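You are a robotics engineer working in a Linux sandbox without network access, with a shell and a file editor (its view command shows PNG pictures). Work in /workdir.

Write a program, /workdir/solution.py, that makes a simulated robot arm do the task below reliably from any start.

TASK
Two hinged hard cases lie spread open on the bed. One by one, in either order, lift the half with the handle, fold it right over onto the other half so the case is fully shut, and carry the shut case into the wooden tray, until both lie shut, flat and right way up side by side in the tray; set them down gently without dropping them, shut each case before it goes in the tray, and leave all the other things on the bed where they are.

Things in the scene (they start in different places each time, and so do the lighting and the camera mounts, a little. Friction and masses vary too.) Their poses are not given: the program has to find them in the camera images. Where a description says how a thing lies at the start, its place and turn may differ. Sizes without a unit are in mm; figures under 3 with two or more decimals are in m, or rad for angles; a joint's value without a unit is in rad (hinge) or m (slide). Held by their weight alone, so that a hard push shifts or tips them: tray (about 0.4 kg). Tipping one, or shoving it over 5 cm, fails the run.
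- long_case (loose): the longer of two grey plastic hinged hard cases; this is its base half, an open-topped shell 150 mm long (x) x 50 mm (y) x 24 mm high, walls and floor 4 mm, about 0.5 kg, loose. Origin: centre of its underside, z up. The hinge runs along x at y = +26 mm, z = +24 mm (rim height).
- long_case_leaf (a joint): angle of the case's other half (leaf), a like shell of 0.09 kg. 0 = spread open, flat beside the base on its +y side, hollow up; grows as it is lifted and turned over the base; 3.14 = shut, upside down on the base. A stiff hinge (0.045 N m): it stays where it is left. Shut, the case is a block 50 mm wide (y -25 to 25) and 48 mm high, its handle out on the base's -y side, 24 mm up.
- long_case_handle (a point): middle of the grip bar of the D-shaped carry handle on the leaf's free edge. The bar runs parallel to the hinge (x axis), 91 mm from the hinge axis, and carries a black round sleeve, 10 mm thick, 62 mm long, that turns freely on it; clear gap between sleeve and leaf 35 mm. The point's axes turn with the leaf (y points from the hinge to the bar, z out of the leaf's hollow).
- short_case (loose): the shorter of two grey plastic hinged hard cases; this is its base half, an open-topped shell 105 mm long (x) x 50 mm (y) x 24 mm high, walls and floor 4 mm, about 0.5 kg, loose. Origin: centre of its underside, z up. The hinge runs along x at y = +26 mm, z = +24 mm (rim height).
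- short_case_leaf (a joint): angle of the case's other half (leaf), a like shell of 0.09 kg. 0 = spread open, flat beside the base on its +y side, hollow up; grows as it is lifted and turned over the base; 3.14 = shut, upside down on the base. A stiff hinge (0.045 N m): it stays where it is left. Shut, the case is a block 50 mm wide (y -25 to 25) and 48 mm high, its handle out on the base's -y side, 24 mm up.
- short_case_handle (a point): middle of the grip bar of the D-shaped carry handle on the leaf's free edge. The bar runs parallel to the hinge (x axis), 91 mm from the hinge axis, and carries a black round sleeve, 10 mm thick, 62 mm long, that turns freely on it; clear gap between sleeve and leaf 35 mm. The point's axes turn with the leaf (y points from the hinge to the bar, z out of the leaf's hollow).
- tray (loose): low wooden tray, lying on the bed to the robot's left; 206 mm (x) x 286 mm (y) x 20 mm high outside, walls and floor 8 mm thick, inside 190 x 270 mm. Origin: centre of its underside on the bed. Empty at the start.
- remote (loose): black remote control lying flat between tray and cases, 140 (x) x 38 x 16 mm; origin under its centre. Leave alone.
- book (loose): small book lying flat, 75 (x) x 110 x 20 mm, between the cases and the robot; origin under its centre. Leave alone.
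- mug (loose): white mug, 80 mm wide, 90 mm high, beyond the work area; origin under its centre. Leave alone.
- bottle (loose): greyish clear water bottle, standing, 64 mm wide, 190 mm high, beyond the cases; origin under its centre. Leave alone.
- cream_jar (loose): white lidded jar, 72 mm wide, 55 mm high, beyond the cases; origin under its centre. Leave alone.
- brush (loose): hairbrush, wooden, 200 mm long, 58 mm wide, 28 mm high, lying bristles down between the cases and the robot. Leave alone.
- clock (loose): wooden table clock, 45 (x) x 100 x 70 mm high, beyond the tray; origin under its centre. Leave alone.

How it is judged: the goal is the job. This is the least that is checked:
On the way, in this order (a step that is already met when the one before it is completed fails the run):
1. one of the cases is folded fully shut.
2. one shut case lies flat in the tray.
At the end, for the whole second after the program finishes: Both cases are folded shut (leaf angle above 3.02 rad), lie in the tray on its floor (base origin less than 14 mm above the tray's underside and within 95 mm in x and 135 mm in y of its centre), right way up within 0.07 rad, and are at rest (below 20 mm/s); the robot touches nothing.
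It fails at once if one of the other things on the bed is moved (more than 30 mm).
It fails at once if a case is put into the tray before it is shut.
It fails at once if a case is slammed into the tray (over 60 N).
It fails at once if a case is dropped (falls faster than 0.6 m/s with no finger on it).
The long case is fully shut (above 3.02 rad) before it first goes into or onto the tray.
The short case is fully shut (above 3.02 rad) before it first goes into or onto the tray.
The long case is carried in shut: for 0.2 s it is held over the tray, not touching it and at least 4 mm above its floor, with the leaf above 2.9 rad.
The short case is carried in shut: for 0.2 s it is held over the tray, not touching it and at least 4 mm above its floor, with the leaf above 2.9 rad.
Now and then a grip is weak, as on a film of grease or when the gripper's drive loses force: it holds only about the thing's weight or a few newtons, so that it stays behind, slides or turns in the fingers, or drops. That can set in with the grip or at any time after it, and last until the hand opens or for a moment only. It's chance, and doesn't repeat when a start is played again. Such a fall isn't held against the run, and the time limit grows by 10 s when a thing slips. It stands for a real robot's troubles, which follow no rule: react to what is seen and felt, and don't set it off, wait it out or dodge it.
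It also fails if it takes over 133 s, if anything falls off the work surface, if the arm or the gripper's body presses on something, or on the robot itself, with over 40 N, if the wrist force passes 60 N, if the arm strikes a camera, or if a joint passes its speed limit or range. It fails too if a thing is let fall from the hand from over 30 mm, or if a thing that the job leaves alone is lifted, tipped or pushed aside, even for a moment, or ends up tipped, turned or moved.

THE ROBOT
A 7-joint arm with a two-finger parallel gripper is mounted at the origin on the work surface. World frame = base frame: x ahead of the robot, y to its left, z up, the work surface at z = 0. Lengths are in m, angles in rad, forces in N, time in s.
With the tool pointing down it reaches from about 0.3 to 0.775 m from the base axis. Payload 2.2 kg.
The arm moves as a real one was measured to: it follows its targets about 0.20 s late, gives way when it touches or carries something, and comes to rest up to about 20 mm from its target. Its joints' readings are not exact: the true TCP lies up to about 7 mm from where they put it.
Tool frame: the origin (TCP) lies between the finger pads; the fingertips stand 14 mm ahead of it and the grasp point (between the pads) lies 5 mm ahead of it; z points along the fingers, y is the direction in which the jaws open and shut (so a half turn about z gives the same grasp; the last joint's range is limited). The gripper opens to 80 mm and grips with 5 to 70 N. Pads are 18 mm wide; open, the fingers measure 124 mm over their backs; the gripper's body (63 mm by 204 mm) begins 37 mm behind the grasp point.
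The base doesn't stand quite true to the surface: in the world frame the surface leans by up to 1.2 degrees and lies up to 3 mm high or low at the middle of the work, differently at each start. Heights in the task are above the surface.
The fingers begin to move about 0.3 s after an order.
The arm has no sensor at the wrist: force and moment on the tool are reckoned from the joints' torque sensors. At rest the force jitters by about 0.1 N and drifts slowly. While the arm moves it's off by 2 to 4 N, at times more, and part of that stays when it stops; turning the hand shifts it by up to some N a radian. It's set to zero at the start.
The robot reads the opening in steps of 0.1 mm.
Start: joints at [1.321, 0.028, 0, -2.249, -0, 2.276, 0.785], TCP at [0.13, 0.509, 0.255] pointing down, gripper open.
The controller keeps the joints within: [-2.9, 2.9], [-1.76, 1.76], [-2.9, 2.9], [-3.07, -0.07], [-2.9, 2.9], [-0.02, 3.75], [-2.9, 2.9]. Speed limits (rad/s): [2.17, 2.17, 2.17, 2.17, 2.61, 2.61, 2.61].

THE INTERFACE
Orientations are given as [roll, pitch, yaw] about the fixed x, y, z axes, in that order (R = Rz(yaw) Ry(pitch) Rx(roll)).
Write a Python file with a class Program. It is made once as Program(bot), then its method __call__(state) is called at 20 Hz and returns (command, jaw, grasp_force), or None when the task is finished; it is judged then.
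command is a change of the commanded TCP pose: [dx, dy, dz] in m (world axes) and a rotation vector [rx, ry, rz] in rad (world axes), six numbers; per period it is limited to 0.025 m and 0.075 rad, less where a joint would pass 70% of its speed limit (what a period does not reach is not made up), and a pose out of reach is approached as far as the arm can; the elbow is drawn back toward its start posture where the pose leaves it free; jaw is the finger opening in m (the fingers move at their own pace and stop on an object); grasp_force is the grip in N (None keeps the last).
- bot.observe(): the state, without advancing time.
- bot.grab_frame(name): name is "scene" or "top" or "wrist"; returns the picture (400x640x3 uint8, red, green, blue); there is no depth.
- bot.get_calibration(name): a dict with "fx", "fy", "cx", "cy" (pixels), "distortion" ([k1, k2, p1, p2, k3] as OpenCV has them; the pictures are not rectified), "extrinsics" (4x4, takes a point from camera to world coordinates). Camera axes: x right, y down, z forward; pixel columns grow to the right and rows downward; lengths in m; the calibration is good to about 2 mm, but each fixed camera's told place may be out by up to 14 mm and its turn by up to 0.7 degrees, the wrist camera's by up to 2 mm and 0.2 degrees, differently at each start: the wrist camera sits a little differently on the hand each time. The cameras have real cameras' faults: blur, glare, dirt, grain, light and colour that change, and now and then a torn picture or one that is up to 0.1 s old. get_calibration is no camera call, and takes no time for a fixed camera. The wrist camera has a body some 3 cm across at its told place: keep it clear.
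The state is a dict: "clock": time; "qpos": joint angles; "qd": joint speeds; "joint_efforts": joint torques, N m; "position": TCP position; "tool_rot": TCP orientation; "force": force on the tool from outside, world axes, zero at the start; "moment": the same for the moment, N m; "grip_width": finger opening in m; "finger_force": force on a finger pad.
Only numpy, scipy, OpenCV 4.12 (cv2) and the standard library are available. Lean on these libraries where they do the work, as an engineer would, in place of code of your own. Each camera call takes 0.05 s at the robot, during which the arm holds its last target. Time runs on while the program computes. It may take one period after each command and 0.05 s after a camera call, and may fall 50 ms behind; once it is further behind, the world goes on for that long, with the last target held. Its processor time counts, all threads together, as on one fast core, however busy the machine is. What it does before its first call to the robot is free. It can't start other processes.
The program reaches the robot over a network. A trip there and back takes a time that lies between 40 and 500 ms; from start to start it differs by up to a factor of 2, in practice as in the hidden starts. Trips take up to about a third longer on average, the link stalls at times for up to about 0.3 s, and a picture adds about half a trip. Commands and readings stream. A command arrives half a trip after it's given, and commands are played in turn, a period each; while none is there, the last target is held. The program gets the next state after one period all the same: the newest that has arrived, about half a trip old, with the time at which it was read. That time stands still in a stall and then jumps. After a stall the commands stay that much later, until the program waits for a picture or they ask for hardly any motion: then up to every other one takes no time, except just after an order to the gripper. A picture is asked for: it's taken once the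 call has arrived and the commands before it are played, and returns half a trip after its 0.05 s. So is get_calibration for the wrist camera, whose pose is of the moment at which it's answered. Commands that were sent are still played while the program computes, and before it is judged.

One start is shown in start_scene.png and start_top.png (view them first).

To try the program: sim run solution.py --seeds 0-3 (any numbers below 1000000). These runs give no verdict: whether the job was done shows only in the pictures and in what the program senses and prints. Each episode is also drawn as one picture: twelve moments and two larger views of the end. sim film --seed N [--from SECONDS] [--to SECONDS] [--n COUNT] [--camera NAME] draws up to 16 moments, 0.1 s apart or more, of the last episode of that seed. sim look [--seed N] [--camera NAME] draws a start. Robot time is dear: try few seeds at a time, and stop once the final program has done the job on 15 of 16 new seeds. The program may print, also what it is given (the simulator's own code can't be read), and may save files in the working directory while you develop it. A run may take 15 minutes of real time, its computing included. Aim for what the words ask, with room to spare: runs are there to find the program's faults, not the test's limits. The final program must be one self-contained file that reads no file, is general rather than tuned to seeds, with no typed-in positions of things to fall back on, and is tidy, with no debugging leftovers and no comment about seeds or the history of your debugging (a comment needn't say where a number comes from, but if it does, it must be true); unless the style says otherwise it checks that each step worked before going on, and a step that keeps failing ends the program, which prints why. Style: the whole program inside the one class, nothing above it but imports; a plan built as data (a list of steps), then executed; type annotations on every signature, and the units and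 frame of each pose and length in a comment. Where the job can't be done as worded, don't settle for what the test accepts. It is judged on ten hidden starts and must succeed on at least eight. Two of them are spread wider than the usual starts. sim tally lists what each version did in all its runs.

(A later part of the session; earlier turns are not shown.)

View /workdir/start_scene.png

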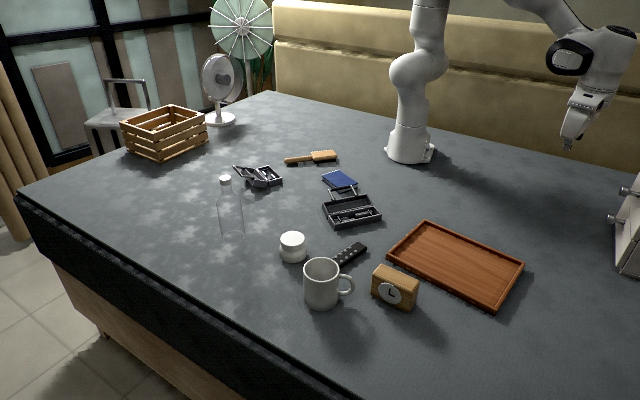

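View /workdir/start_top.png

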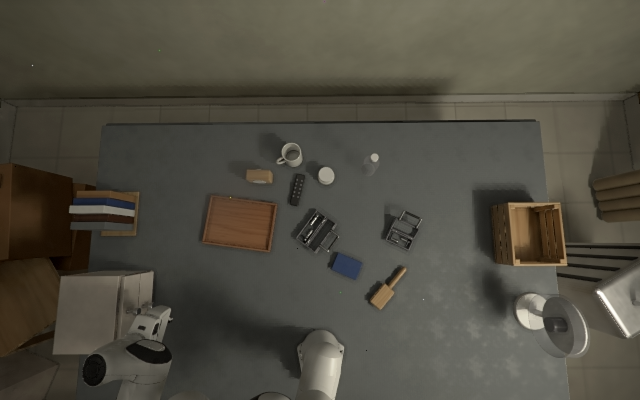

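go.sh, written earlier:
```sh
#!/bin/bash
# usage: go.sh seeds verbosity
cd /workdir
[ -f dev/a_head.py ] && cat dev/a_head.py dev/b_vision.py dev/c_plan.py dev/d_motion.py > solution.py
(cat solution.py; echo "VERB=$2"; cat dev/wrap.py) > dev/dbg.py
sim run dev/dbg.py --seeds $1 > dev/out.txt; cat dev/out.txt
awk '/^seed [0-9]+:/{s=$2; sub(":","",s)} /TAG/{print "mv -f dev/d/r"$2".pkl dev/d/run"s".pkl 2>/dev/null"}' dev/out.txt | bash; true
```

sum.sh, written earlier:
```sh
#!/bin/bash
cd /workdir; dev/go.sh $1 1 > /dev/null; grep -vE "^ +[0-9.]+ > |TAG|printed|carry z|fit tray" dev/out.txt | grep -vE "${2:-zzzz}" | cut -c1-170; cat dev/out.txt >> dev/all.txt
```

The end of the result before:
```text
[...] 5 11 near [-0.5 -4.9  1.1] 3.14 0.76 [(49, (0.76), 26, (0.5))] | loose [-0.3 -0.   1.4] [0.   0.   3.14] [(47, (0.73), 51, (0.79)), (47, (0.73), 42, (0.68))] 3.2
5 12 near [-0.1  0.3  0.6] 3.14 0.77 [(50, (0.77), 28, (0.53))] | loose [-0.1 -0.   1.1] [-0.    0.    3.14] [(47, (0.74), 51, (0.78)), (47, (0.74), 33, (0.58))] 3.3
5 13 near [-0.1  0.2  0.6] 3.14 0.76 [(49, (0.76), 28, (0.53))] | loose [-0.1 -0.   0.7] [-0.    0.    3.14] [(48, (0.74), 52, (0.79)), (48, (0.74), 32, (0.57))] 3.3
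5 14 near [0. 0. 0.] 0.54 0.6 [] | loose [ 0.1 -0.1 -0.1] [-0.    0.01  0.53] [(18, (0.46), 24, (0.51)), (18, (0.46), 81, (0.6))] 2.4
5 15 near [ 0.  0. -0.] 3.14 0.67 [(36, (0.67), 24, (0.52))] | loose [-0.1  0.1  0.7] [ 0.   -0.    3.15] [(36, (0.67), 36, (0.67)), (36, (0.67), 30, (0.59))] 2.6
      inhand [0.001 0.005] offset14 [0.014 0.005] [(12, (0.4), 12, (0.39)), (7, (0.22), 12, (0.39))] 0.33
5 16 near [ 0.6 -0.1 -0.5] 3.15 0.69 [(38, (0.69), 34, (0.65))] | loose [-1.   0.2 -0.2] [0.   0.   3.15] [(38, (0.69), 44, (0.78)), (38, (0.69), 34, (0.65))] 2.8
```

```bash
cd /workdir && dev/sum.sh 6-9; dev/sum.sh 19
```

```text
seed 6: ran (87.58 s, 2.98 s of it while the program computed)
  peaks (forces smoothed over 0.04 s; joint_speed as a share of its limit): {'wrist_N': 13.76, 'joint_speed': 0.51}
       fit 0 new tray [412.7 228.8  -0.7] [ 0.    -0.003 -0.072  0.   ] 47.0 0.74
       fit 1 new long case [642.3  59.9   4.6] [ 0.001 -0.     2.934  0.572] 119.0 0.61
       fit 2 new short case [618.6  64.9   0.3] [-0.001 -0.001  2.937  0.472] 68.0 0.48
       fit 3 new short case [ 477.  -341.     6.3] [ 0.003 -0.     2.238  0.364] 115.0 0.66
       fold long case 0.02 (-1, 0.0, 0.0, 0.0, 0.0)
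       fold short case 0.09 (-1, 0.0, 0.0, 0.0, 0.0)
       fit 4 near long case [641.7  59.    3.9] [0.005 0.002 2.939 0.595] 114.0 0.67
       fold long case 0.0 (-1, 0.0, 0.0, 0.0, 0.0)
       fold long case 0.0 (-1, 0.0, 0.0, 0.0, 0.0)
       touch -0.6
       fit 5 near long case [642.9  55.1   4.5] [ 0.002 -0.     2.939  3.145] 29.0 0.53
       hold 3.0 0.11 [(10, np.float64(0.41)), (10, np.float64(0.4))] 65
       hold 2.0 0.08 [(11, np.float64(0.42)), (11, np.float64(0.42))] 65
       floor 9.7
       fit 6 near long case [414.1 275.3  12. ] [-0.002  0.     3.065  3.136] 34.0 0.58
       fit 7 near short case [ 478.6 -338.8    5.1] [0.005 0.002 2.24  0.511] 82.0 0.59
       fold short case 0.0 (-1, 0.0, 0.0, 0.0, 0.0)
       fold short case 0.0 (-1, 0.0, 0.0, 0.0, 0.0)
       touch -1.0
       fit 8 near short case [ 480.8 -338.5    4.2] [0.001 0.001 2.251 3.145] 37.0 0.68
       hold -1.0 0.0 [(13, np.float64(0.44)), (11, np.float64(0.4))] 65
       hold -0.0 0.02 [(10, np.float64(0.38)), (10, np.float64(0.38))] 65
       floor 8.4
       fit 9 near short case [407.7 144.1  13.8] [-0.003 -0.001  3.102  3.133] 38.0 0.7
    86.0 s: both cases lie shut in the tray.
seed 7: ran (85.41 s, 2.83 s of it while the program computed)
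  peaks (forces smoothed over 0.04 s; joint_speed as a share of its limit): {'wrist_N': 14.34, 'joint_speed': 0.47}
       fit 0 new tray [474.1 217.8   6.8] [ 0.004 -0.014 -0.13   0.   ] 67.0 0.96
       fit 1 new long case [ 532.4 -434.2   -1.7] [-0.    -0.003  5.693  0.25 ] 121.0 0.64
       fit 2 new short case [ 522.2 -419.9    4. ] [ 0.001 -0.003  5.703  0.454] 59.0 0.46
       fit 3 new short case [520.7 -97.9   2.4] [0.004 0.    2.554 0.258] 114.0 0.66
       fold long case 0.06 (-2, 0.0, 0.0, 0.0, 0.0)
       fold short case 0.06 (-1, 0.0, 0.0, 0.0, 0.0)
       fit 4 near short case [521.7 -94.   -0.2] [-0.002 -0.002  2.558  0.286] 98.0 0.64
       fold short case 0.0 (-1, 0.0, 0.0, 0.0, 0.0)
       fold short case 0.0 (-1, 0.0, 0.0, 0.0, 0.0)
       touch 1.4
       fit 5 near short case [523.1 -92.8   1.7] [0.001 0.    2.555 3.144] 25.0 0.53
       hold -0.0 0.05 [(9, np.float64(0.34)), (7, np.float64(0.3))] 65
       hold -1.0 0.05 [(13, np.float64(0.45)), (12, np.float64(0.43))] 65
       floor 0.7
       fit 6 near short case [485.1 266.7  16.2] [-0.     0.001  3.021  3.14 ] 39.0 0.71
       fit 7 near long case [ 534.7 -428.9   -1.1] [ 0.002 -0.002  5.69   0.253] 107.0 0.63
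       fold long case 0.0 (-2, 0.0, 0.0, 0.0, 0.0)
       fold long case 0.0 (-2, 0.0, 0.0, 0.0, 0.0)
       touch -2.4
       fit 8 near long case [ 530.  -437.9   -1.9] [-0.    0.    5.67  3.14] 40.0 0.65
       hold 2.0 0.06 [(7, np.float64(0.27)), (7, np.float64(0.26))] 65
       hold -1.0 0.07 [(10, np.float64(0.34)), (7, np.float64(0.28))] 65
       floor 1.2
       fit 9 near long case [474.5 164.1  16.4] [ 0.001 -0.001  6.15   3.143] 57.0 0.85
    83.8 s: both cases lie shut in the tray.
seed 8: ran (93.06 s, 3.08 s of it while the program computed)
  peaks (forces smoothed over 0.04 s; joint_speed as a share of its limit): {'wrist_N': 14.65, 'joint_speed': 0.49}
       fit 0 new tray [385.7 277.3   2.5] [-0.005 -0.013  0.091  0.   ] 66.0 0.96
       fit 1 new long case [ 523.5 -438.4    4.4] [0.004 0.002 0.366 0.484] 66.0 0.42
       fit 2 new short case [ 544.4 -430.6    3.5] [0.003 0.003 0.367 0.466] 109.0 0.63
       fit 3 new long case [546.3  -1.6   1.1] [ 0.002 -0.     4.612 -0.087] 152.0 0.73
       fold long case 0.72 (-1, 0.2, 0.0, 0.015, 0.0)
       fold short case 0.04 (0, 0.0, 0.0, 0.0, 0.0)
       fit 4 near long case [545.9   0.4  -0.1] [ 0.005 -0.01   4.618  0.122] 137.0 0.71
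       fold long case 0.38 (-1, 0.0, 0.0, 0.015, 0.0)
       fold long case 0.38 (-1, 0.0, 0.0, 0.015, 0.0)
       touch 1.2
       fit 5 near long case [553.2  -0.7   3.5] [ 0.004 -0.002  4.639  3.149] 44.0 0.69
       hold 1.0 0.0 [(13, np.float64(0.45)), (12, np.float64(0.42))] 65
       hold 3.0 0.02 [(12, np.float64(0.44)), (10, np.float64(0.38))] 65
       floor 2.2
       fit 6 near long case [390.6 329.7  12.5] [0.002 0.002 3.233 3.145] 52.0 0.78
       fit 7 near short case [ 546.  -427.4    6.1] [-0.008  0.011  0.37   0.474] 93.0 0.66
       fold short case 0.0 (0, 0.0, 0.0, 0.0, 0.0)
       fold short case 0.0 (0, 0.0, 0.0, 0.0, 0.0)
       touch -3.8
       fit 8 near short case [ 549.6 -432.4    5. ] [-0.003 -0.002  0.364  3.134] 37.0 0.69
       hold 5.0 0.01 [(13, np.float64(0.45)), (13, np.float64(0.44))] 65
       hold 6.0 0.03 [(14, np.float64(0.46)), (14, np.float64(0.46))] 65
       floor 4.8
       fit 9 near short case [394.9 221.5  11.5] [-0.    -0.002  0.087  3.14 ] 48.0 0.82
    91.4 s: both cases lie shut in the tray.
seed 9: ran (104.67 s, 4.08 s of it while the program computed)
  peaks (forces smoothed over 0.04 s; joint_speed as a share of its limit): {'wrist_N': 16.64, 'joint_speed': 0.6}
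       fit 0 new tray [499.5 367.5   0.1] [-0.006 -0.003  0.013  0.   ] 65.0 0.94
       fit 1 new long case [ 502.7 -422.2    5. ] [-0.     0.006  1.055  0.137] 84.0 0.51
       fit 2 new short case [ 513.8 -402.7    5. ] [-0.     0.007  1.054  0.127] 127.0 0.75
       fit 3 new long case [517.   53.9   1.6] [ 0.001 -0.002  4.797 -0.062] 139.0 0.69
       fold long case 6.66 (-2, 0.6, 0.0, 0.0, 0.0)
       fold short case 0.11 (0, 0.0, 0.0, 0.0, 0.0)
       fit 4 near short case [ 513.9 -402.3    6.9] [-0.001  0.018  1.063  0.101] 102.0 0.66
       fold short case 0.0 (0, 0.0, 0.0, 0.0, 0.0)
       fold short case 0.0 (0, 0.0, 0.0, 0.0, 0.0)
       touch -2.8
       fit 5 near short case [ 522.2 -405.     4.9] [-0.     0.001  1.076  3.14 ] 33.0 0.63
       hold -1.0 0.05 [(13, np.float64(0.43)), (12, np.float64(0.4))] 65
       hold -1.0 0.11 [(10, np.float64(0.34)), (10, np.float64(0.35))] 65
       floor 2.7
       fit 6 near short case [508.4 444.3   9.2] [-0.    -0.003  0.019  3.14 ] 46.0 0.8
       fit 7 near long case [514.7  59.5  -0.5] [ 0.001 -0.005  4.796 -0.02 ] 127.0 0.68
       fold long case 7.16 (-2, 0.6, 0.0, 0.0, 0.0)
       fold long case 0.19 (-2, 0.0, 0.0, 0.0, 0.0)
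       fit 8 near long case [526.3  54.9   1.3] [ 0.001 -0.011  4.802  0.794] 107.0 0.66
       fold long case 0.0 (-1, 0.0, 0.0, 0.0, 0.0)
       touch -1.1
       fit 9 near long case [528.1  55.4   3.2] [ 0.002 -0.002  4.808  3.144] 41.0 0.67
       hold 2.0 0.0 [(11, np.float64(0.41)), (11, np.float64(0.41))] 65
       hold -0.0 0.06 [(13, np.float64(0.45)), (14, np.float64(0.47))] 65
       floor 1.8
       fit 10 near long case [510.4 286.3  11.2] [-0.001  0.002  3.137  3.139] 51.0 0.78
    103.0 s: both cases lie shut in the tray.
seed 6 drawn, picture: /workdir/pics/film_21_6.png
seed 7 drawn, picture: /workdir/pics/film_21_7.png
seed 8 drawn, picture: /workdir/pics/film_21_8.png
seed 9 drawn, picture: /workdir/pics/film_21_9.png
4 run
seed 19: ran (105.3 s, 3.47 s of it while the program computed)
  peaks (forces smoothed over 0.04 s; joint_speed as a share of its limit): {'wrist_N': 17.31, 'joint_speed': 0.64}
       fit 0 new tray [602.4 292.7   5.6] [ 0.    -0.005  0.103  0.   ] 65.0 0.94
       fit 1 new long case [ 598.8 -154.9    1.5] [-0.003  0.004  3.065  0.064] 138.0 0.63
       fit 2 new short case [ 620.8 -156.5    4. ] [-0.002 -0.003  3.063  0.05 ] 94.0 0.56
       fit 3 new short case [560.6  29.9   1. ] [ 0.001 -0.002  5.183  0.026] 101.0 0.64
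       fold long case 0.01 (-1, 0.0, 0.0, 0.0, 0.0)
       fold short case 6.01 (-2, 0.6, 0.0, -0.015, 0.0)
       fit 4 near long case [ 599.5 -154.    -1.6] [0.002 0.003 3.073 0.042] 126.0 0.67
       fold long case 0.0 (-1, 0.0, 0.0, 0.0, 0.0)
       fold long case 0.0 (-1, 0.0, 0.0, 0.0, 0.0)
       touch 2.2
       fit 5 near long case [ 606.3 -153.    -0. ] [ 0.001 -0.001  3.079  3.144] 39.0 0.64
       hold -0.0 0.05 [(10, np.float64(0.37)), (4, np.float64(0.18))] 65
       hold 2.0 0.1 [(10, np.float64(0.36)), (10, np.float64(0.36))] 65
       floor 1.0
       fit 6 near long case [600.5 341.2  13.4] [-0.002 -0.     3.244  3.137] 44.0 0.7
       fit 7 near short case [559.4  36.9  -0.2] [ 0.007 -0.006  5.184  0.015] 93.0 0.61
       fold short case 6.31 (-2, 0.6, 0.0, -0.015, 0.0)
       fold short case 0.0 (-2, 0.0, 0.0, 0.0, 0.0)
       fit 8 near short case [567.1  33.4  -0.2] [ 0.003 -0.005  5.155  0.833] 81.0 0.6
       fold short case 0.0 (-1, 0.0, 0.0, 0.0, 0.0)
       touch 2.0
       fit 9 near short case [566.9  30.3   3.2] [ 0.003 -0.002  5.147  3.147] 33.0 0.63
       hold 1.0 0.0 [(17, np.float64(0.56)), (16, np.float64(0.54))] 65
       hold 2.0 0.07 [(15, np.float64(0.52)), (13, np.float64(0.46))] 65
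       floor 1.3
       fit 10 near short case [607.8 233.1  16. ] [ 0.002 -0.     6.387  3.145] 46.0 0.8
    103.6 s: both cases lie shut in the tray.
seed 19 drawn, picture: /workdir/pics/film_22_19.png
1 run
```

```bash
cd /workdir && cat > dev/ff.py <<'E'
import pickle,glob,numpy as np,sys
for f in sorted(glob.glob('dev/d/run*.pkl')) if len(sys.argv)<2 else [f'dev/d/run{s}.pkl' for s in sys.argv[1:]]:
    L=pickle.load(open(f,'rb'))['L']; segs=[];cur=[]
    for l in L:
        if l[5]: cur.append((l[0]['clock'],l[0]['finger_force'],l[0]['grip_width']*1e3))
        elif cur: segs.append(np.array(cur));cur=[]
    print(f[9:-4],' | '.join(f"t{s[0,0]:.0f} F {s[:,1].min():.0f}-{s[:,1].max():.0f} w {s[:,2].min():.1f}-{s[:,2].max():.1f}" for s in segs))
E
python3 dev/ff.py; cat > dev/t8.py <<'E'
exec(open('dev/tv.py').read())
bodies={n:P._case(n,l) for n,l in P.CASE_LENGTHS.items()}; out=[]
for s in sys.argv[1:]:
    d=pickle.load(open(f'dev/d/run{s}.pkl','rb'))
    for k,(cam,im,c,st,step) in enumerate(d['S']):
        if step!='inhand': continue
        _,name,r,_,_=[f for f in d['F'] if f[0]<k][-1]; b=bodies[name]
        if d['S'][k-1][4]!='inhand': P.state=st; P.goal=np.zeros(6); ht=round((P._hand()[3]-r[0][5])/np.pi)
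        v=P._view(cam,im,c,4); P.state=st; a=P._slide_in_hand(v,b,ht); fits=P.dbg
        Program.CASE_GRIP=np.array([0,0,.012]); a2=P._slide_in_hand(v,b,ht); Program.CASE_GRIP=np.array([0,0,.025])
        print(s,np.array(a),np.array([f[1:] for f in fits]).ravel(),'off13',np.array(a2),np.array([f[1:] for f in P.dbg]).ravel())
        e=cv2.resize(cv2.cvtColor((P._sharp_edges(v)[...,2]*255).astype(np.uint8),8),None,fx=3,fy=3); x=cv2.resize(im[:,:,::-1],None,fx=.75,fy=.75)
        draw(e,v,b,fits[0][0],3,(0,0,255)); draw(x,v,b,fits[0][0],3); out.append(np.vstack([x[:230],e[:230]]))
cv2.imwrite('m2.png',np.vstack([np.hstack(out[i:i+4]) for i in range(0,min(12,len(out)-3),4)]))
E
python3 dev/t8.py 7 8 19; python3 -c "
import pickle,cv2,numpy as np
exec(open('dev/tv.py').read())
d=pickle.load(open('dev/d/run6.pkl','rb'));cam,im,c,st,_=d['S'][1];v=P._view(cam,im,c);x=im[:,:,::-1].copy();draw(x,v,P._tray(),d['F'][0][2][0])
cv2.imwrite('m.png',np.hstack([x,cv2.cvtColor(np.clip(128+v.warm*120,0,255).astype(np.uint8),8)]))"
```

View /workdir/m.png

View /workdir/m2.png

```text
1 t19 F 30-30 w 9.1-9.1 | t34 F 65-65 w 49.6-49.6 | t57 F 30-30 w 3.8-3.8 | t82 F 30-30 w 9.1-9.1 | t97 F 65-65 w 49.6-49.6
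11 t19 F 30-30 w 9.1-9.1
19 t20 F 30-30 w 9.1-9.1 | t37 F 65-65 w 49.6-49.6 | t62 F 30-30 w 3.8-3.8 | t74 F 30-30 w 9.1-9.1 | t90 F 65-65 w 49.6-49.6
2 t20 F 30-30 w 9.1-9.1 | t37 F 65-65 w 49.6-49.6 | t60 F 30-30 w 9.1-9.1 | t77 F 65-65 w 49.6-49.6
3 t19 F 30-30 w 9.1-9.1 | t36 F 65-65 w 49.6-49.6 | t59 F 30-30 w 9.1-9.1 | t75 F 65-65 w 49.6-49.6
4 t17 F 30-30 w 9.1-9.1 | t32 F 65-65 w 49.6-49.6 | t52 F 30-30 w 9.1-9.1 | t67 F 65-65 w 49.6-49.6
5 t19 F 30-30 w 9.1-9.1 | t34 F 65-65 w 49.6-49.6 | t82 F 30-30 w 9.1-9.1 | t98 F 65-65 w 49.6-49.6
6 t19 F 30-30 w 8.8-8.8 | t34 F 65-65 w 49.6-49.6 | t56 F 30-30 w 9.1-9.1 | t72 F 65-65 w 49.6-49.6
7 t18 F 30-30 w 9.1-9.1 | t34 F 65-65 w 49.6-49.6 | t55 F 30-30 w 9.1-9.1 | t70 F 65-65 w 49.6-49.6
8 t21 F 30-30 w 9.1-9.1 | t37 F 65-65 w 49.6-49.6 | t60 F 30-30 w 9.1-9.1 | t77 F 28-65 w 49.6-49.9
9 t20 F 30-30 w 9.1-9.1 | t36 F 65-65 w 49.6-49.6 | t63 F 30-30 w 3.8-3.8 | t75 F 30-30 w 9.1-9.1 | t90 F 65-65 w 49.6-49.6
7 [-0.     0.052] [8.775 0.344 6.961 0.297] off13 [0.008 0.098] [7.334 0.307 9.573 0.372]
7 [-0.001  0.046] [12.968  0.449 11.766  0.434] off13 [0.006 0.104] [11.115  0.397 11.734  0.433]
7 [0.002 0.056] [6.849 0.269 6.719 0.258] off13 [0.004 0.056] [4.92  0.163 0.    0.   ]
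7 [-0.001  0.068] [10.008  0.34   7.056  0.277] off13 [0.02  0.082] [4.053 0.134 6.601 0.265]
8 [0.001 0.004] [13.038  0.452 11.862  0.423] off13 [0.014 0.004] [ 8.65   0.333 13.038  0.452]
8 [0.003 0.017] [12.421  0.437 10.164  0.38 ] off13 [0.016 0.017] [ 6.738  0.286 12.421  0.437]
8 [0.005 0.011] [13.109  0.446 12.7    0.436] off13 [0.018 0.011] [ 7.844  0.265 13.109  0.446]
8 [0.006 0.027] [13.737  0.462 13.737  0.462] off13 [0.018 0.027] [ 7.739  0.263 13.332  0.448]
19 [-0.     0.053] [9.947 0.37  3.71  0.18 ] off13 [0.01  0.003] [6.081 0.257 9.323 0.354]
19 [0.002 0.102] [9.692 0.363 9.692 0.363] off13 [0.006 0.098] [8.483 0.332 9.87  0.367]
19 [0.001 0.   ] [16.978  0.564 15.931  0.538] off13 [0.014 0.   ] [ 7.308  0.32  16.978  0.564]
19 [0.002 0.066] [15.175  0.521 12.851  0.462] off13 [0.016 0.116] [ 7.599  0.315 13.009  0.466]
```

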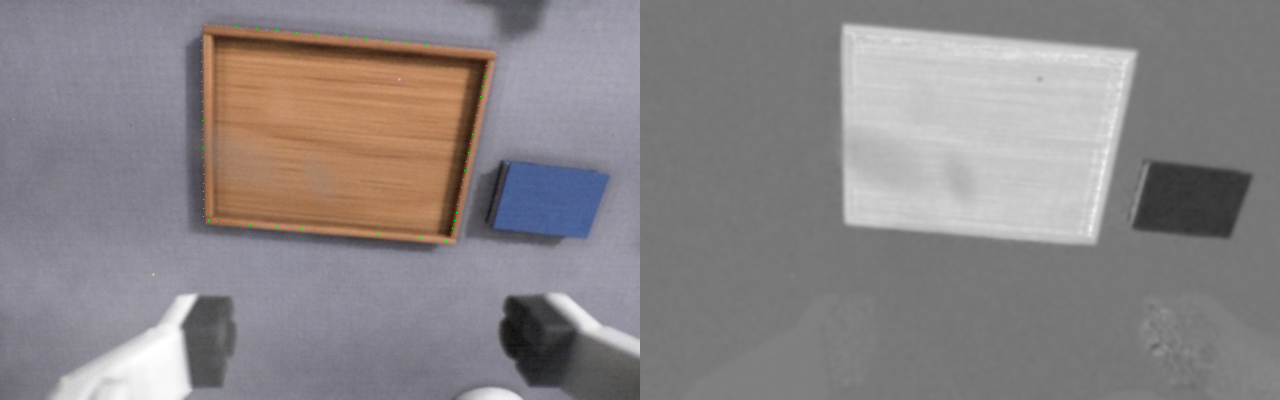

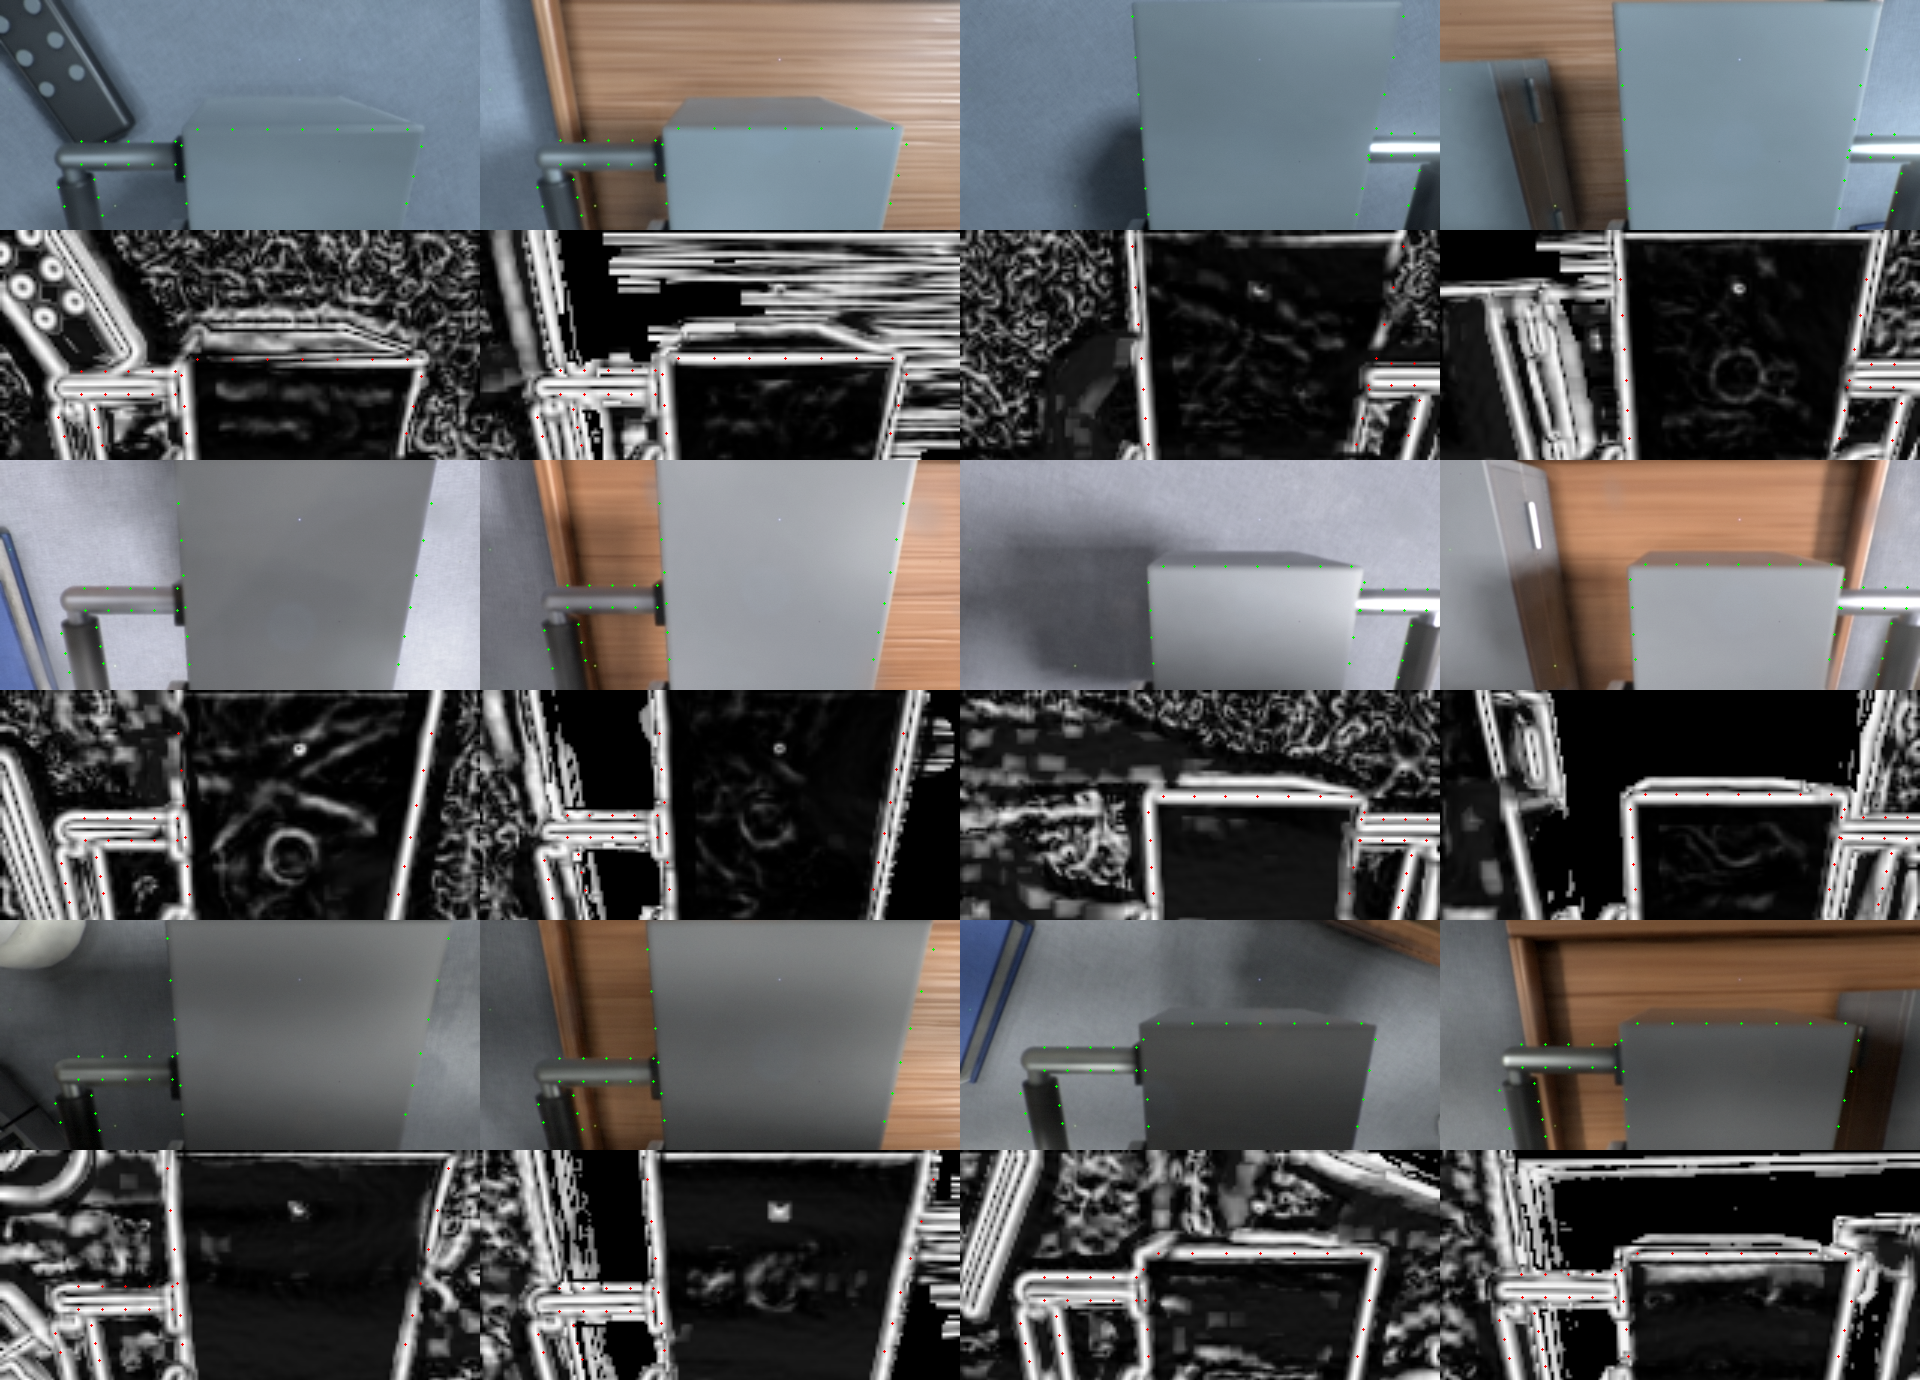

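```bash
cd /workdir && python3 - <<'E'
import sys; sys.path.insert(0,'dev'); from ed import F
f=F('solution.py')
f.rep("    def _case(cls, name: str, length: float) -> Body:\n",'    def _case(cls, name: str, length: float, spacing: float = 0.007) -> Body:\n        """A case of that length (m), with its edges sampled every spacing m."""\n').rep("cls._edges(lines, 0.007)","cls._edges(lines, spacing)")
f.rep("        field, hand = self._sharp_edges(view), self._hand()\n        fits = []","        field, hand = self._sharp_edges(view), self._hand()\n        case, fits = self._case(case.name, case.size[0], spacing=0.003), []")
f.rep("((np.arange(-0.004, 0.007, 0.001), (-0.1, -0.05, 0, 0.05, 0.1)),","((np.arange(-0.004, 0.007, 0.002), (-0.06, 0, 0.06)),").rep("np.arange(0.0, 0.036, 0.002), np.arange(-0.6, 0.61, 0.1)","np.arange(0.0, 0.036, 0.003), np.arange(-0.6, 0.61, 0.12)")
f.rep('''            pose, = self._scan(view, field, case, poses, 0.006, 0.001, 1)
            fits.append(self.Fit(pose, *(part[0] for part in self._support(view, field, case, pose[None]))))
''','''            fits.append(self._best_fit(view, field, case, self._scan(view, field, case, poses, 0.006, 0.001, 3), self.HELD_SPREAD))
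''')
f.rep("    TILTED_SPREAD","    HELD_SPREAD = np.array([0.002, 0.002, 0.001, 0.010, 0.030, 0.01, 0.005])\n    TILTED_SPREAD")
f.rep("self._edge_field(view.warm, 0.02)","self._edge_field(view.warm, 0.06)").rep("self._varied(self.tray.pose, (-0.03, 0, 0.03), [0]), 0.05, 0.003, 1)","self._varied(self.tray.pose, (-0.02, 0, 0.02), [0], (-0.007, 0, 0.007)),\n                             0.05, 0.002, 3)")
f.save()
f=F('dev/wrap.py')
f.rep("        s.L.append((st,","        if r is not None and FAULT: r=s.fault(r,st)\n        s.L.append((st,")
f.t+='''    def fault(s,r,st):
        s.n=getattr(s,'n',{}); k=s.stepname
        if s.held_width and k not in getattr(s,'done',[]): s.n[k]=s.n.get(k,0)+1
        for name,when in FAULT.items():
            if name==k and s.n.get(k)==when: s.until=len(s.L)+10; s.done=getattr(s,'done',[])+[k]; s.n[k]+=1; s.w=s.held_width; print(f"{st['clock']:.1f} INJECT",k,s.goal)
        if len(s.L)<getattr(s,'until',0): return r[0],s.w+(0.004 if s.w>.03 else .02),r[2]
        return r
    def _approach(s,near,hand):
        if FAULT.get('high')==s.stepname: FAULT['high']=None; hand=hand+[0,0,.016,0,0,0]; print('INJECT high grip')
        yield from super()._approach(near,hand)
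'''
f.save()
f=F('dev/go.sh'); f.rep('echo "VERB=$2";','echo "VERB=$2; FAULT=${FAULT:-{\\}}";').save()
E
python3 dev/t8.py 7 8 19 6 9; cat > dev/t9.py <<'E'
exec(open('dev/tv.py').read())
for s in (1,2,3,4,5,6,7,8,9,19):
    d=pickle.load(open(f'dev/d/run{s}.pkl','rb')); k,_,r,prev,_=d['F'][0]; P.tray=P._tray(); P.tray.pose=prev
    def look(*a):
        yield 0
        return P._view(*d['S'][k][:3])
    P._look=look; bf=Program._best_fit; P._best_fit=lambda *a:(x:=bf(P,*a),print(s,(x[0]-r[0])[:3]*1e3,x[2]))[0]
    list(P._measure_tray())
E
python3 dev/t9.py
```

```text
7 [-0.004  0.057] [21.494  0.548 18.596  0.521] off13 [0.006 0.057] [17.339  0.493 20.17   0.512]
7 [0.002 0.048] [30.842  0.716 28.508  0.658] off13 [0.006 0.074] [23.485  0.614 28.175  0.658]
7 [-0.     0.008] [17.109  0.59  17.109  0.59 ] off13 [0.004 0.066] [9.53  0.322 0.    0.   ]
7 [0.001 0.018] [27.633  0.818 22.627  0.716] off13 [0.014 0.018] [10.721  0.353 27.633  0.818]
8 [0.002 0.007] [29.899  0.683 31.01   0.699] off13 [0.015 0.007] [20.167  0.579 29.899  0.683]
8 [0.    0.073] [31.366  0.701 31.036  0.699] off13 [0.014 0.01 ] [14.166  0.459 30.309  0.688]
8 [0.006 0.02 ] [30.633  0.776 30.633  0.776] off13 [0.018 0.016] [16.771  0.581 30.376  0.772]
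8 [0.006 0.021] [32.825  0.817 32.825  0.817] off13 [0.018 0.023] [16.45   0.595 32.733  0.816]
19 [-0.002  0.014] [23.266  0.615 20.892  0.562] off13 [0.006 0.061] [16.042  0.48  18.858  0.524]
19 [-0.002  0.007] [29.354  0.714 20.256  0.548] off13 [0.012 0.017] [22.082  0.585 29.336  0.715]
19 [0.001 0.003] [39.037  0.788 39.037  0.788] off13 [0.013 0.007] [19.471  0.515 38.972  0.787]
19 [0.002 0.073] [33.721  0.713 31.97   0.683] off13 [0.015 0.044] [19.199  0.519 33.067  0.7  ]
6 [-0.004  0.051] [24.009  0.616 21.208  0.491] off13 [0.012 0.004] [14.507  0.53  22.474  0.592]
6 [-0.004  0.082] [25.269  0.65  16.55   0.518] off13 [0.002 0.025] [13.803  0.522 17.422  0.541]
6 [-0.002  0.001] [27.876  0.681 27.845  0.675] off13 [0.012 0.005] [18.493  0.558 28.01   0.683]
6 [-0.002  0.019] [26.113  0.627 23.787  0.588] off13 [0.012 0.018] [12.552  0.422 25.763  0.62 ]
9 [-0.    0.05] [33.655  0.86  31.322  0.837] off13 [0.014 0.002] [16.861  0.562 31.121  0.833]
9 [0.002 0.001] [24.083  0.692 24.91   0.701] off13 [0.015 0.001] [14.891  0.511 24.083  0.692]
9 [0.001 0.005] [31.22   0.702 31.22   0.702] off13 [0.013 0.015] [16.917  0.513 31.159  0.7  ]
9 [0.    0.061] [34.442  0.733 33.912  0.744] off13 [0.015 0.016] [18.009  0.504 33.696  0.74 ]
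1 [ 0.029 -0.026 -0.046] 0.7708489308697846
2 [ 0.023  0.052 -0.068] 0.7128439139904014
3 [-0.005  0.088 -0.237] 0.7499776046111508
4 [ 0.001 -0.021  0.091] 0.7576129611231847
5 [  2.313   3.117 -12.616] 0.8118547754524578
6 [-1.731 -3.197 10.672] 0.770092351202245
7 [0.01  0.038 0.039] 0.7671237539464775
8 [-0.006  0.034 -0.133] 0.755086866819611
9 [-0.013 -0.018 -0.123] 0.6971512495275728
19 [ 0.226 -0.674  1.53 ] 0.7725019343031269
```

```bash
cd /workdir && python3 - <<'E'
import sys; sys.path.insert(0,'dev'); from ed import F
f=F('solution.py')
f.rep("        field = self._edge_field(view.warm, 0.06)\n","""        bed, wood = np.percentile(view.warm, (40, 92))
        field = self._edge_field(np.clip(np.float32((view.warm - bed) / (wood - bed + 1e-6)), 0.15, 0.7), 0.05)  # no inner edges
""")
f.save()
E
python3 dev/t9.py; FAULT='{"fold the first case":45,"carry the second case":55}' dev/sum.sh 10;  FAULT='{"fold the first case":62,"high":"carry the second case"}' dev/sum.sh 12
```

```text
1 [ 0.178 -0.13   0.174] 0.8932724423667984
2 [-0.039  0.026 -0.102] 0.8854702272924005
3 [-0.039 -0.104  0.413] 0.8956030367842196
4 [-0.044  0.002  0.322] 0.8949488601418065
5 [ 0.014 -0.011  0.045] 0.8856212948416811
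6 [-1.302 -3.304 11.144] 0.8984689853075928
7 [0.024 0.082 0.364] 0.9126085912889665
8 [ 0.07  -0.038  0.629] 0.9032128735323489
9 [0.126 0.203 0.396] 0.8882368093928807
19 [ 0.213 -0.773  1.884] 0.8867437548476522
seed 10: ran (108.0 s, 8.12 s of it while the program computed)
  peaks (forces smoothed over 0.04 s; joint_speed as a share of its limit): {'wrist_N': 16.61, 'joint_speed': 0.51}
       fit 0 new tray [511.  349.6   7.7] [ 0.005  0.    -0.164  0.   ] 62.0 0.91
       fit 1 new long case [ 625.4 -290.7    0.1] [ 0.01  -0.003  2.393  0.419] 137.0 0.64
       fit 2 new short case [ 626.3 -291.7   -0. ] [ 0.007 -0.     2.393  0.443] 92.0 0.57
       fit 3 new short case [658.3 -12.4   2.1] [0.006 0.    1.517 0.492] 131.0 0.73
       fold long case 0.76 (-1, 0.0, -0.3, 0.015, 0.0)
       fold short case 1.41 (0, 0.0, 0.0, 0.0, 0.036)
       fit 4 near short case [658.  -14.3   2.8] [0.    0.007 1.527 0.492] 97.0 0.67
       fold short case 1.24 (0, 0.0, -0.3, 0.0, 0.0)
       fold short case 1.24 (0, 0.0, -0.3, 0.0, 0.0)
    21.1 INJECT fold the first case [ 0.671 -0.014  0.114  1.527 -0.141  0.007]
    21.8 s, fold the first case: it slipped from the fingers
       fit 5 loose short case [589.9 -43.9   3.3] [0.001 0.005 1.937 0.496] 119.0 0.66
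       fit 6 near short case [590.4 -45.5   2. ] [0.004 0.008 1.947 0.514] 90.0 0.64
       fold short case 0.0 (0, 0.0, 0.0, 0.0, 0.0)
       fold short case 0.0 (0, 0.0, 0.0, 0.0, 0.0)
       touch 0.6
       fit 7 near short case [590.8 -45.1   3.1] [0.002 0.001 1.942 3.146] 42.0 0.75
       fit 8 new short case [593.5 -43.8  69.1] [-0.001  0.053  1.937  3.142] 29.0 0.77
       fit 9 new short case [592.7 -42.   68.3] [-0.     0.015  1.937  3.142] 28.0 0.74
       hold -0.1 0.05 [(29, np.float64(0.77)), (28, np.float64(0.74))] 65
       fit 10 new short case [507.7 397.4  57.2] [-0.011 -0.015  2.969  3.14 ] 27.0 0.72
       fit 11 new short case [507.8 396.9  58. ] [-0.009 -0.011  2.969  3.141] 26.0 0.7
       hold 3.6 0.02 [(27, np.float64(0.72)), (26, np.float64(0.7))] 65
       floor 1.1
       fit 12 near short case [518.3 396.2  17.1] [ 0.001 -0.001  2.989  3.143] 40.0 0.72
       fit 13 near long case [ 628.1 -294.7   -2. ] [ 0.011 -0.001  2.394  0.466] 118.0 0.68
       fold long case 0.93 (0, 0.0, -0.3, 0.0, 0.018)
       fold long case 0.93 (0, 0.0, -0.3, 0.0, 0.018)
       touch 2.5
       fit 14 near long case [ 609.7 -314.2    2.1] [0.005 0.001 2.372 3.152] 50.0 0.77
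       fit 15 new long case [ 613.9 -314.6   67.2] [0.002 0.004 2.366 3.143] 30.0 0.85
       fit 16 new long case [ 614.1 -314.6   66.6] [ 0.001 -0.004  2.367  3.143] 29.0 0.84
       hold 2.4 0.0 [(30, np.float64(0.85)), (29, np.float64(0.84))] 65
    91.9 INJECT carry the second case [ 0.575 -0.133  0.094  2.56   0.     0.   ]
    93.8 s, carry the second case: it slipped from the fingers
       fit 17 loose long case [559.8  59.1   2. ] [ 0.002 -0.     2.984  3.147] 7.0 0.28
    98.0 s, measure the second case: it is not to be found again
       fit 18 loose long case [560.4  57.8   3.8] [ 0.    -0.     3.004  3.143] 6.0 0.27
    100.5 s, measure the second case: it is not to be found again
       fit 19 loose long case [560.4  65.3   3.3] [ 0.001 -0.     2.981  3.144] 7.0 0.27
    103.1 s, measure the second case: it is not to be found again
       fit 20 loose long case [560.4  65.4   3.2] [ 0.001 -0.     2.981  3.145] 7.0 0.28
    105.5 s, measure the second case: it is not to be found again
    Giving up: could not measure the second case in 4 tries.
seed 10 drawn, picture: /workdir/pics/film_23_10.png
1 run
seed 12: ran (106.53 s, 4.34 s of it while the program computed)
  peaks (forces smoothed over 0.04 s; joint_speed as a share of its limit): {'wrist_N': 11.43, 'joint_speed': 0.34}
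       fit 0 new tray [591.2 298.8   3.2] [-0.004 -0.012 -0.156  0.   ] 60.0 0.89
       fit 1 new long case [ 534.8 -318.9    5.5] [0.005 0.001 2.339 0.175] 133.0 0.63
       fit 2 new short case [ 550.2 -334.7    6.4] [ 0.004 -0.     2.336  0.171] 83.0 0.53
       fit 3 new short case [ 603.3 -100.8    4.4] [-0.002 -0.001  5.986  0.222] 99.0 0.61
       fold long case 0.08 (-1, 0.0, 0.0, 0.0, 0.0)
       fold short case 0.03 (-2, 0.0, 0.0, 0.0, 0.0)
       fit 4 near short case [602.3 -97.5   6. ] [-0.006 -0.013  5.987  0.228] 94.0 0.63
       fold short case 0.0 (-2, 0.0, 0.0, 0.0, 0.0)
       fold short case 0.0 (-2, 0.0, 0.0, 0.0, 0.0)
    21.4 INJECT fold the first case [ 0.586 -0.147  0.081 -0.296 -0.006 -0.013]
       touch -2.3
       fit 5 near short case [ 609.4 -106.5    6.5] [-0.003 -0.001  5.979  3.134] 34.0 0.64
       fit 6 new short case [ 622.9 -107.9   61.2] [-0.005 -0.063 -0.302  3.14 ] 13.0 0.48
       fit 7 new short case [ 620.5 -106.9   62.8] [-0.001 -0.012 -0.301  3.141] 13.0 0.48
       hold 1.3 0.06 [(13, np.float64(0.48)), (13, np.float64(0.48))] 65
       fit 8 new short case [591.2 375.7  55.7] [-0.001  0.055 -0.162  3.142] 21.0 0.67
       fit 9 new short case [594.6 375.   53.7] [-0.003 -0.01  -0.159  3.141] 20.0 0.66
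       hold -2.1 0.06 [(21, np.float64(0.67)), (20, np.float64(0.66))] 65
       floor 0.7
       fit 10 near short case [605.7 372.9  10.8] [-0.002 -0.001  6.111  3.138] 39.0 0.72
       fit 11 near long case [ 536.7 -317.7    4.9] [0.001 0.011 2.35  0.151] 116.0 0.64
       fold long case 0.0 (-1, 0.0, 0.0, 0.0, 0.0)
       fold long case 0.0 (-1, 0.0, 0.0, 0.0, 0.0)
       touch 0.0
       fit 12 near long case [ 539.3 -316.5    5.5] [-0.001 -0.001  2.344  3.139] 43.0 0.69
    INJECT high grip
       fit 13 new long case [ 550.9 -314.5   60. ] [-0.009 -0.045  2.335  3.141] 17.0 0.47
       fit 14 new long case [ 546.7 -315.9   48.6] [-0.004  0.021  2.336  3.142] 37.0 0.64
       hold 14.9 0.02 [(17, np.float64(0.47)), (37, np.float64(0.64))] 65
    78.3 s, carry the second case: it has slid 15 mm and turned 0.0 rad in the fingers
       fit 15 loose long case [ 535.9 -322.7    5. ] [-0.002 -0.     2.338  3.137] 39.0 0.64
       fit 16 near long case [ 535.9 -321.     5.1] [-0.    -0.     2.34   3.141] 44.0 0.7
       fit 17 new long case [ 545.3 -324.3   65.8] [-0.002  0.01   2.341  3.142] 22.0 0.57
       fit 18 new long case [ 550.4 -329.7   61.7] [-0.006  0.235  2.337  3.141] 14.0 0.48
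       hold -2.1 0.01 [(22, np.float64(0.57)), (14, np.float64(0.48))] 65
       fit 19 new long case [569.9 218.1  60. ] [ 0.009 -0.002  3.004  3.143] 29.0 0.72
       fit 20 new long case [572.8 218.6  54.3] [-0.003  0.112  3.003  3.14 ] 25.0 0.55
       hold -3.5 0.0 [(29, np.float64(0.72)), (25, np.float64(0.55))] 65
       floor -1.9
       fit 21 near long case [581.  216.2  11.3] [0.    0.002 2.989 3.143] 49.0 0.75
    104.9 s: both cases lie shut in the tray.
seed 12 drawn, picture: /workdir/pics/film_24_12.png
1 run
```

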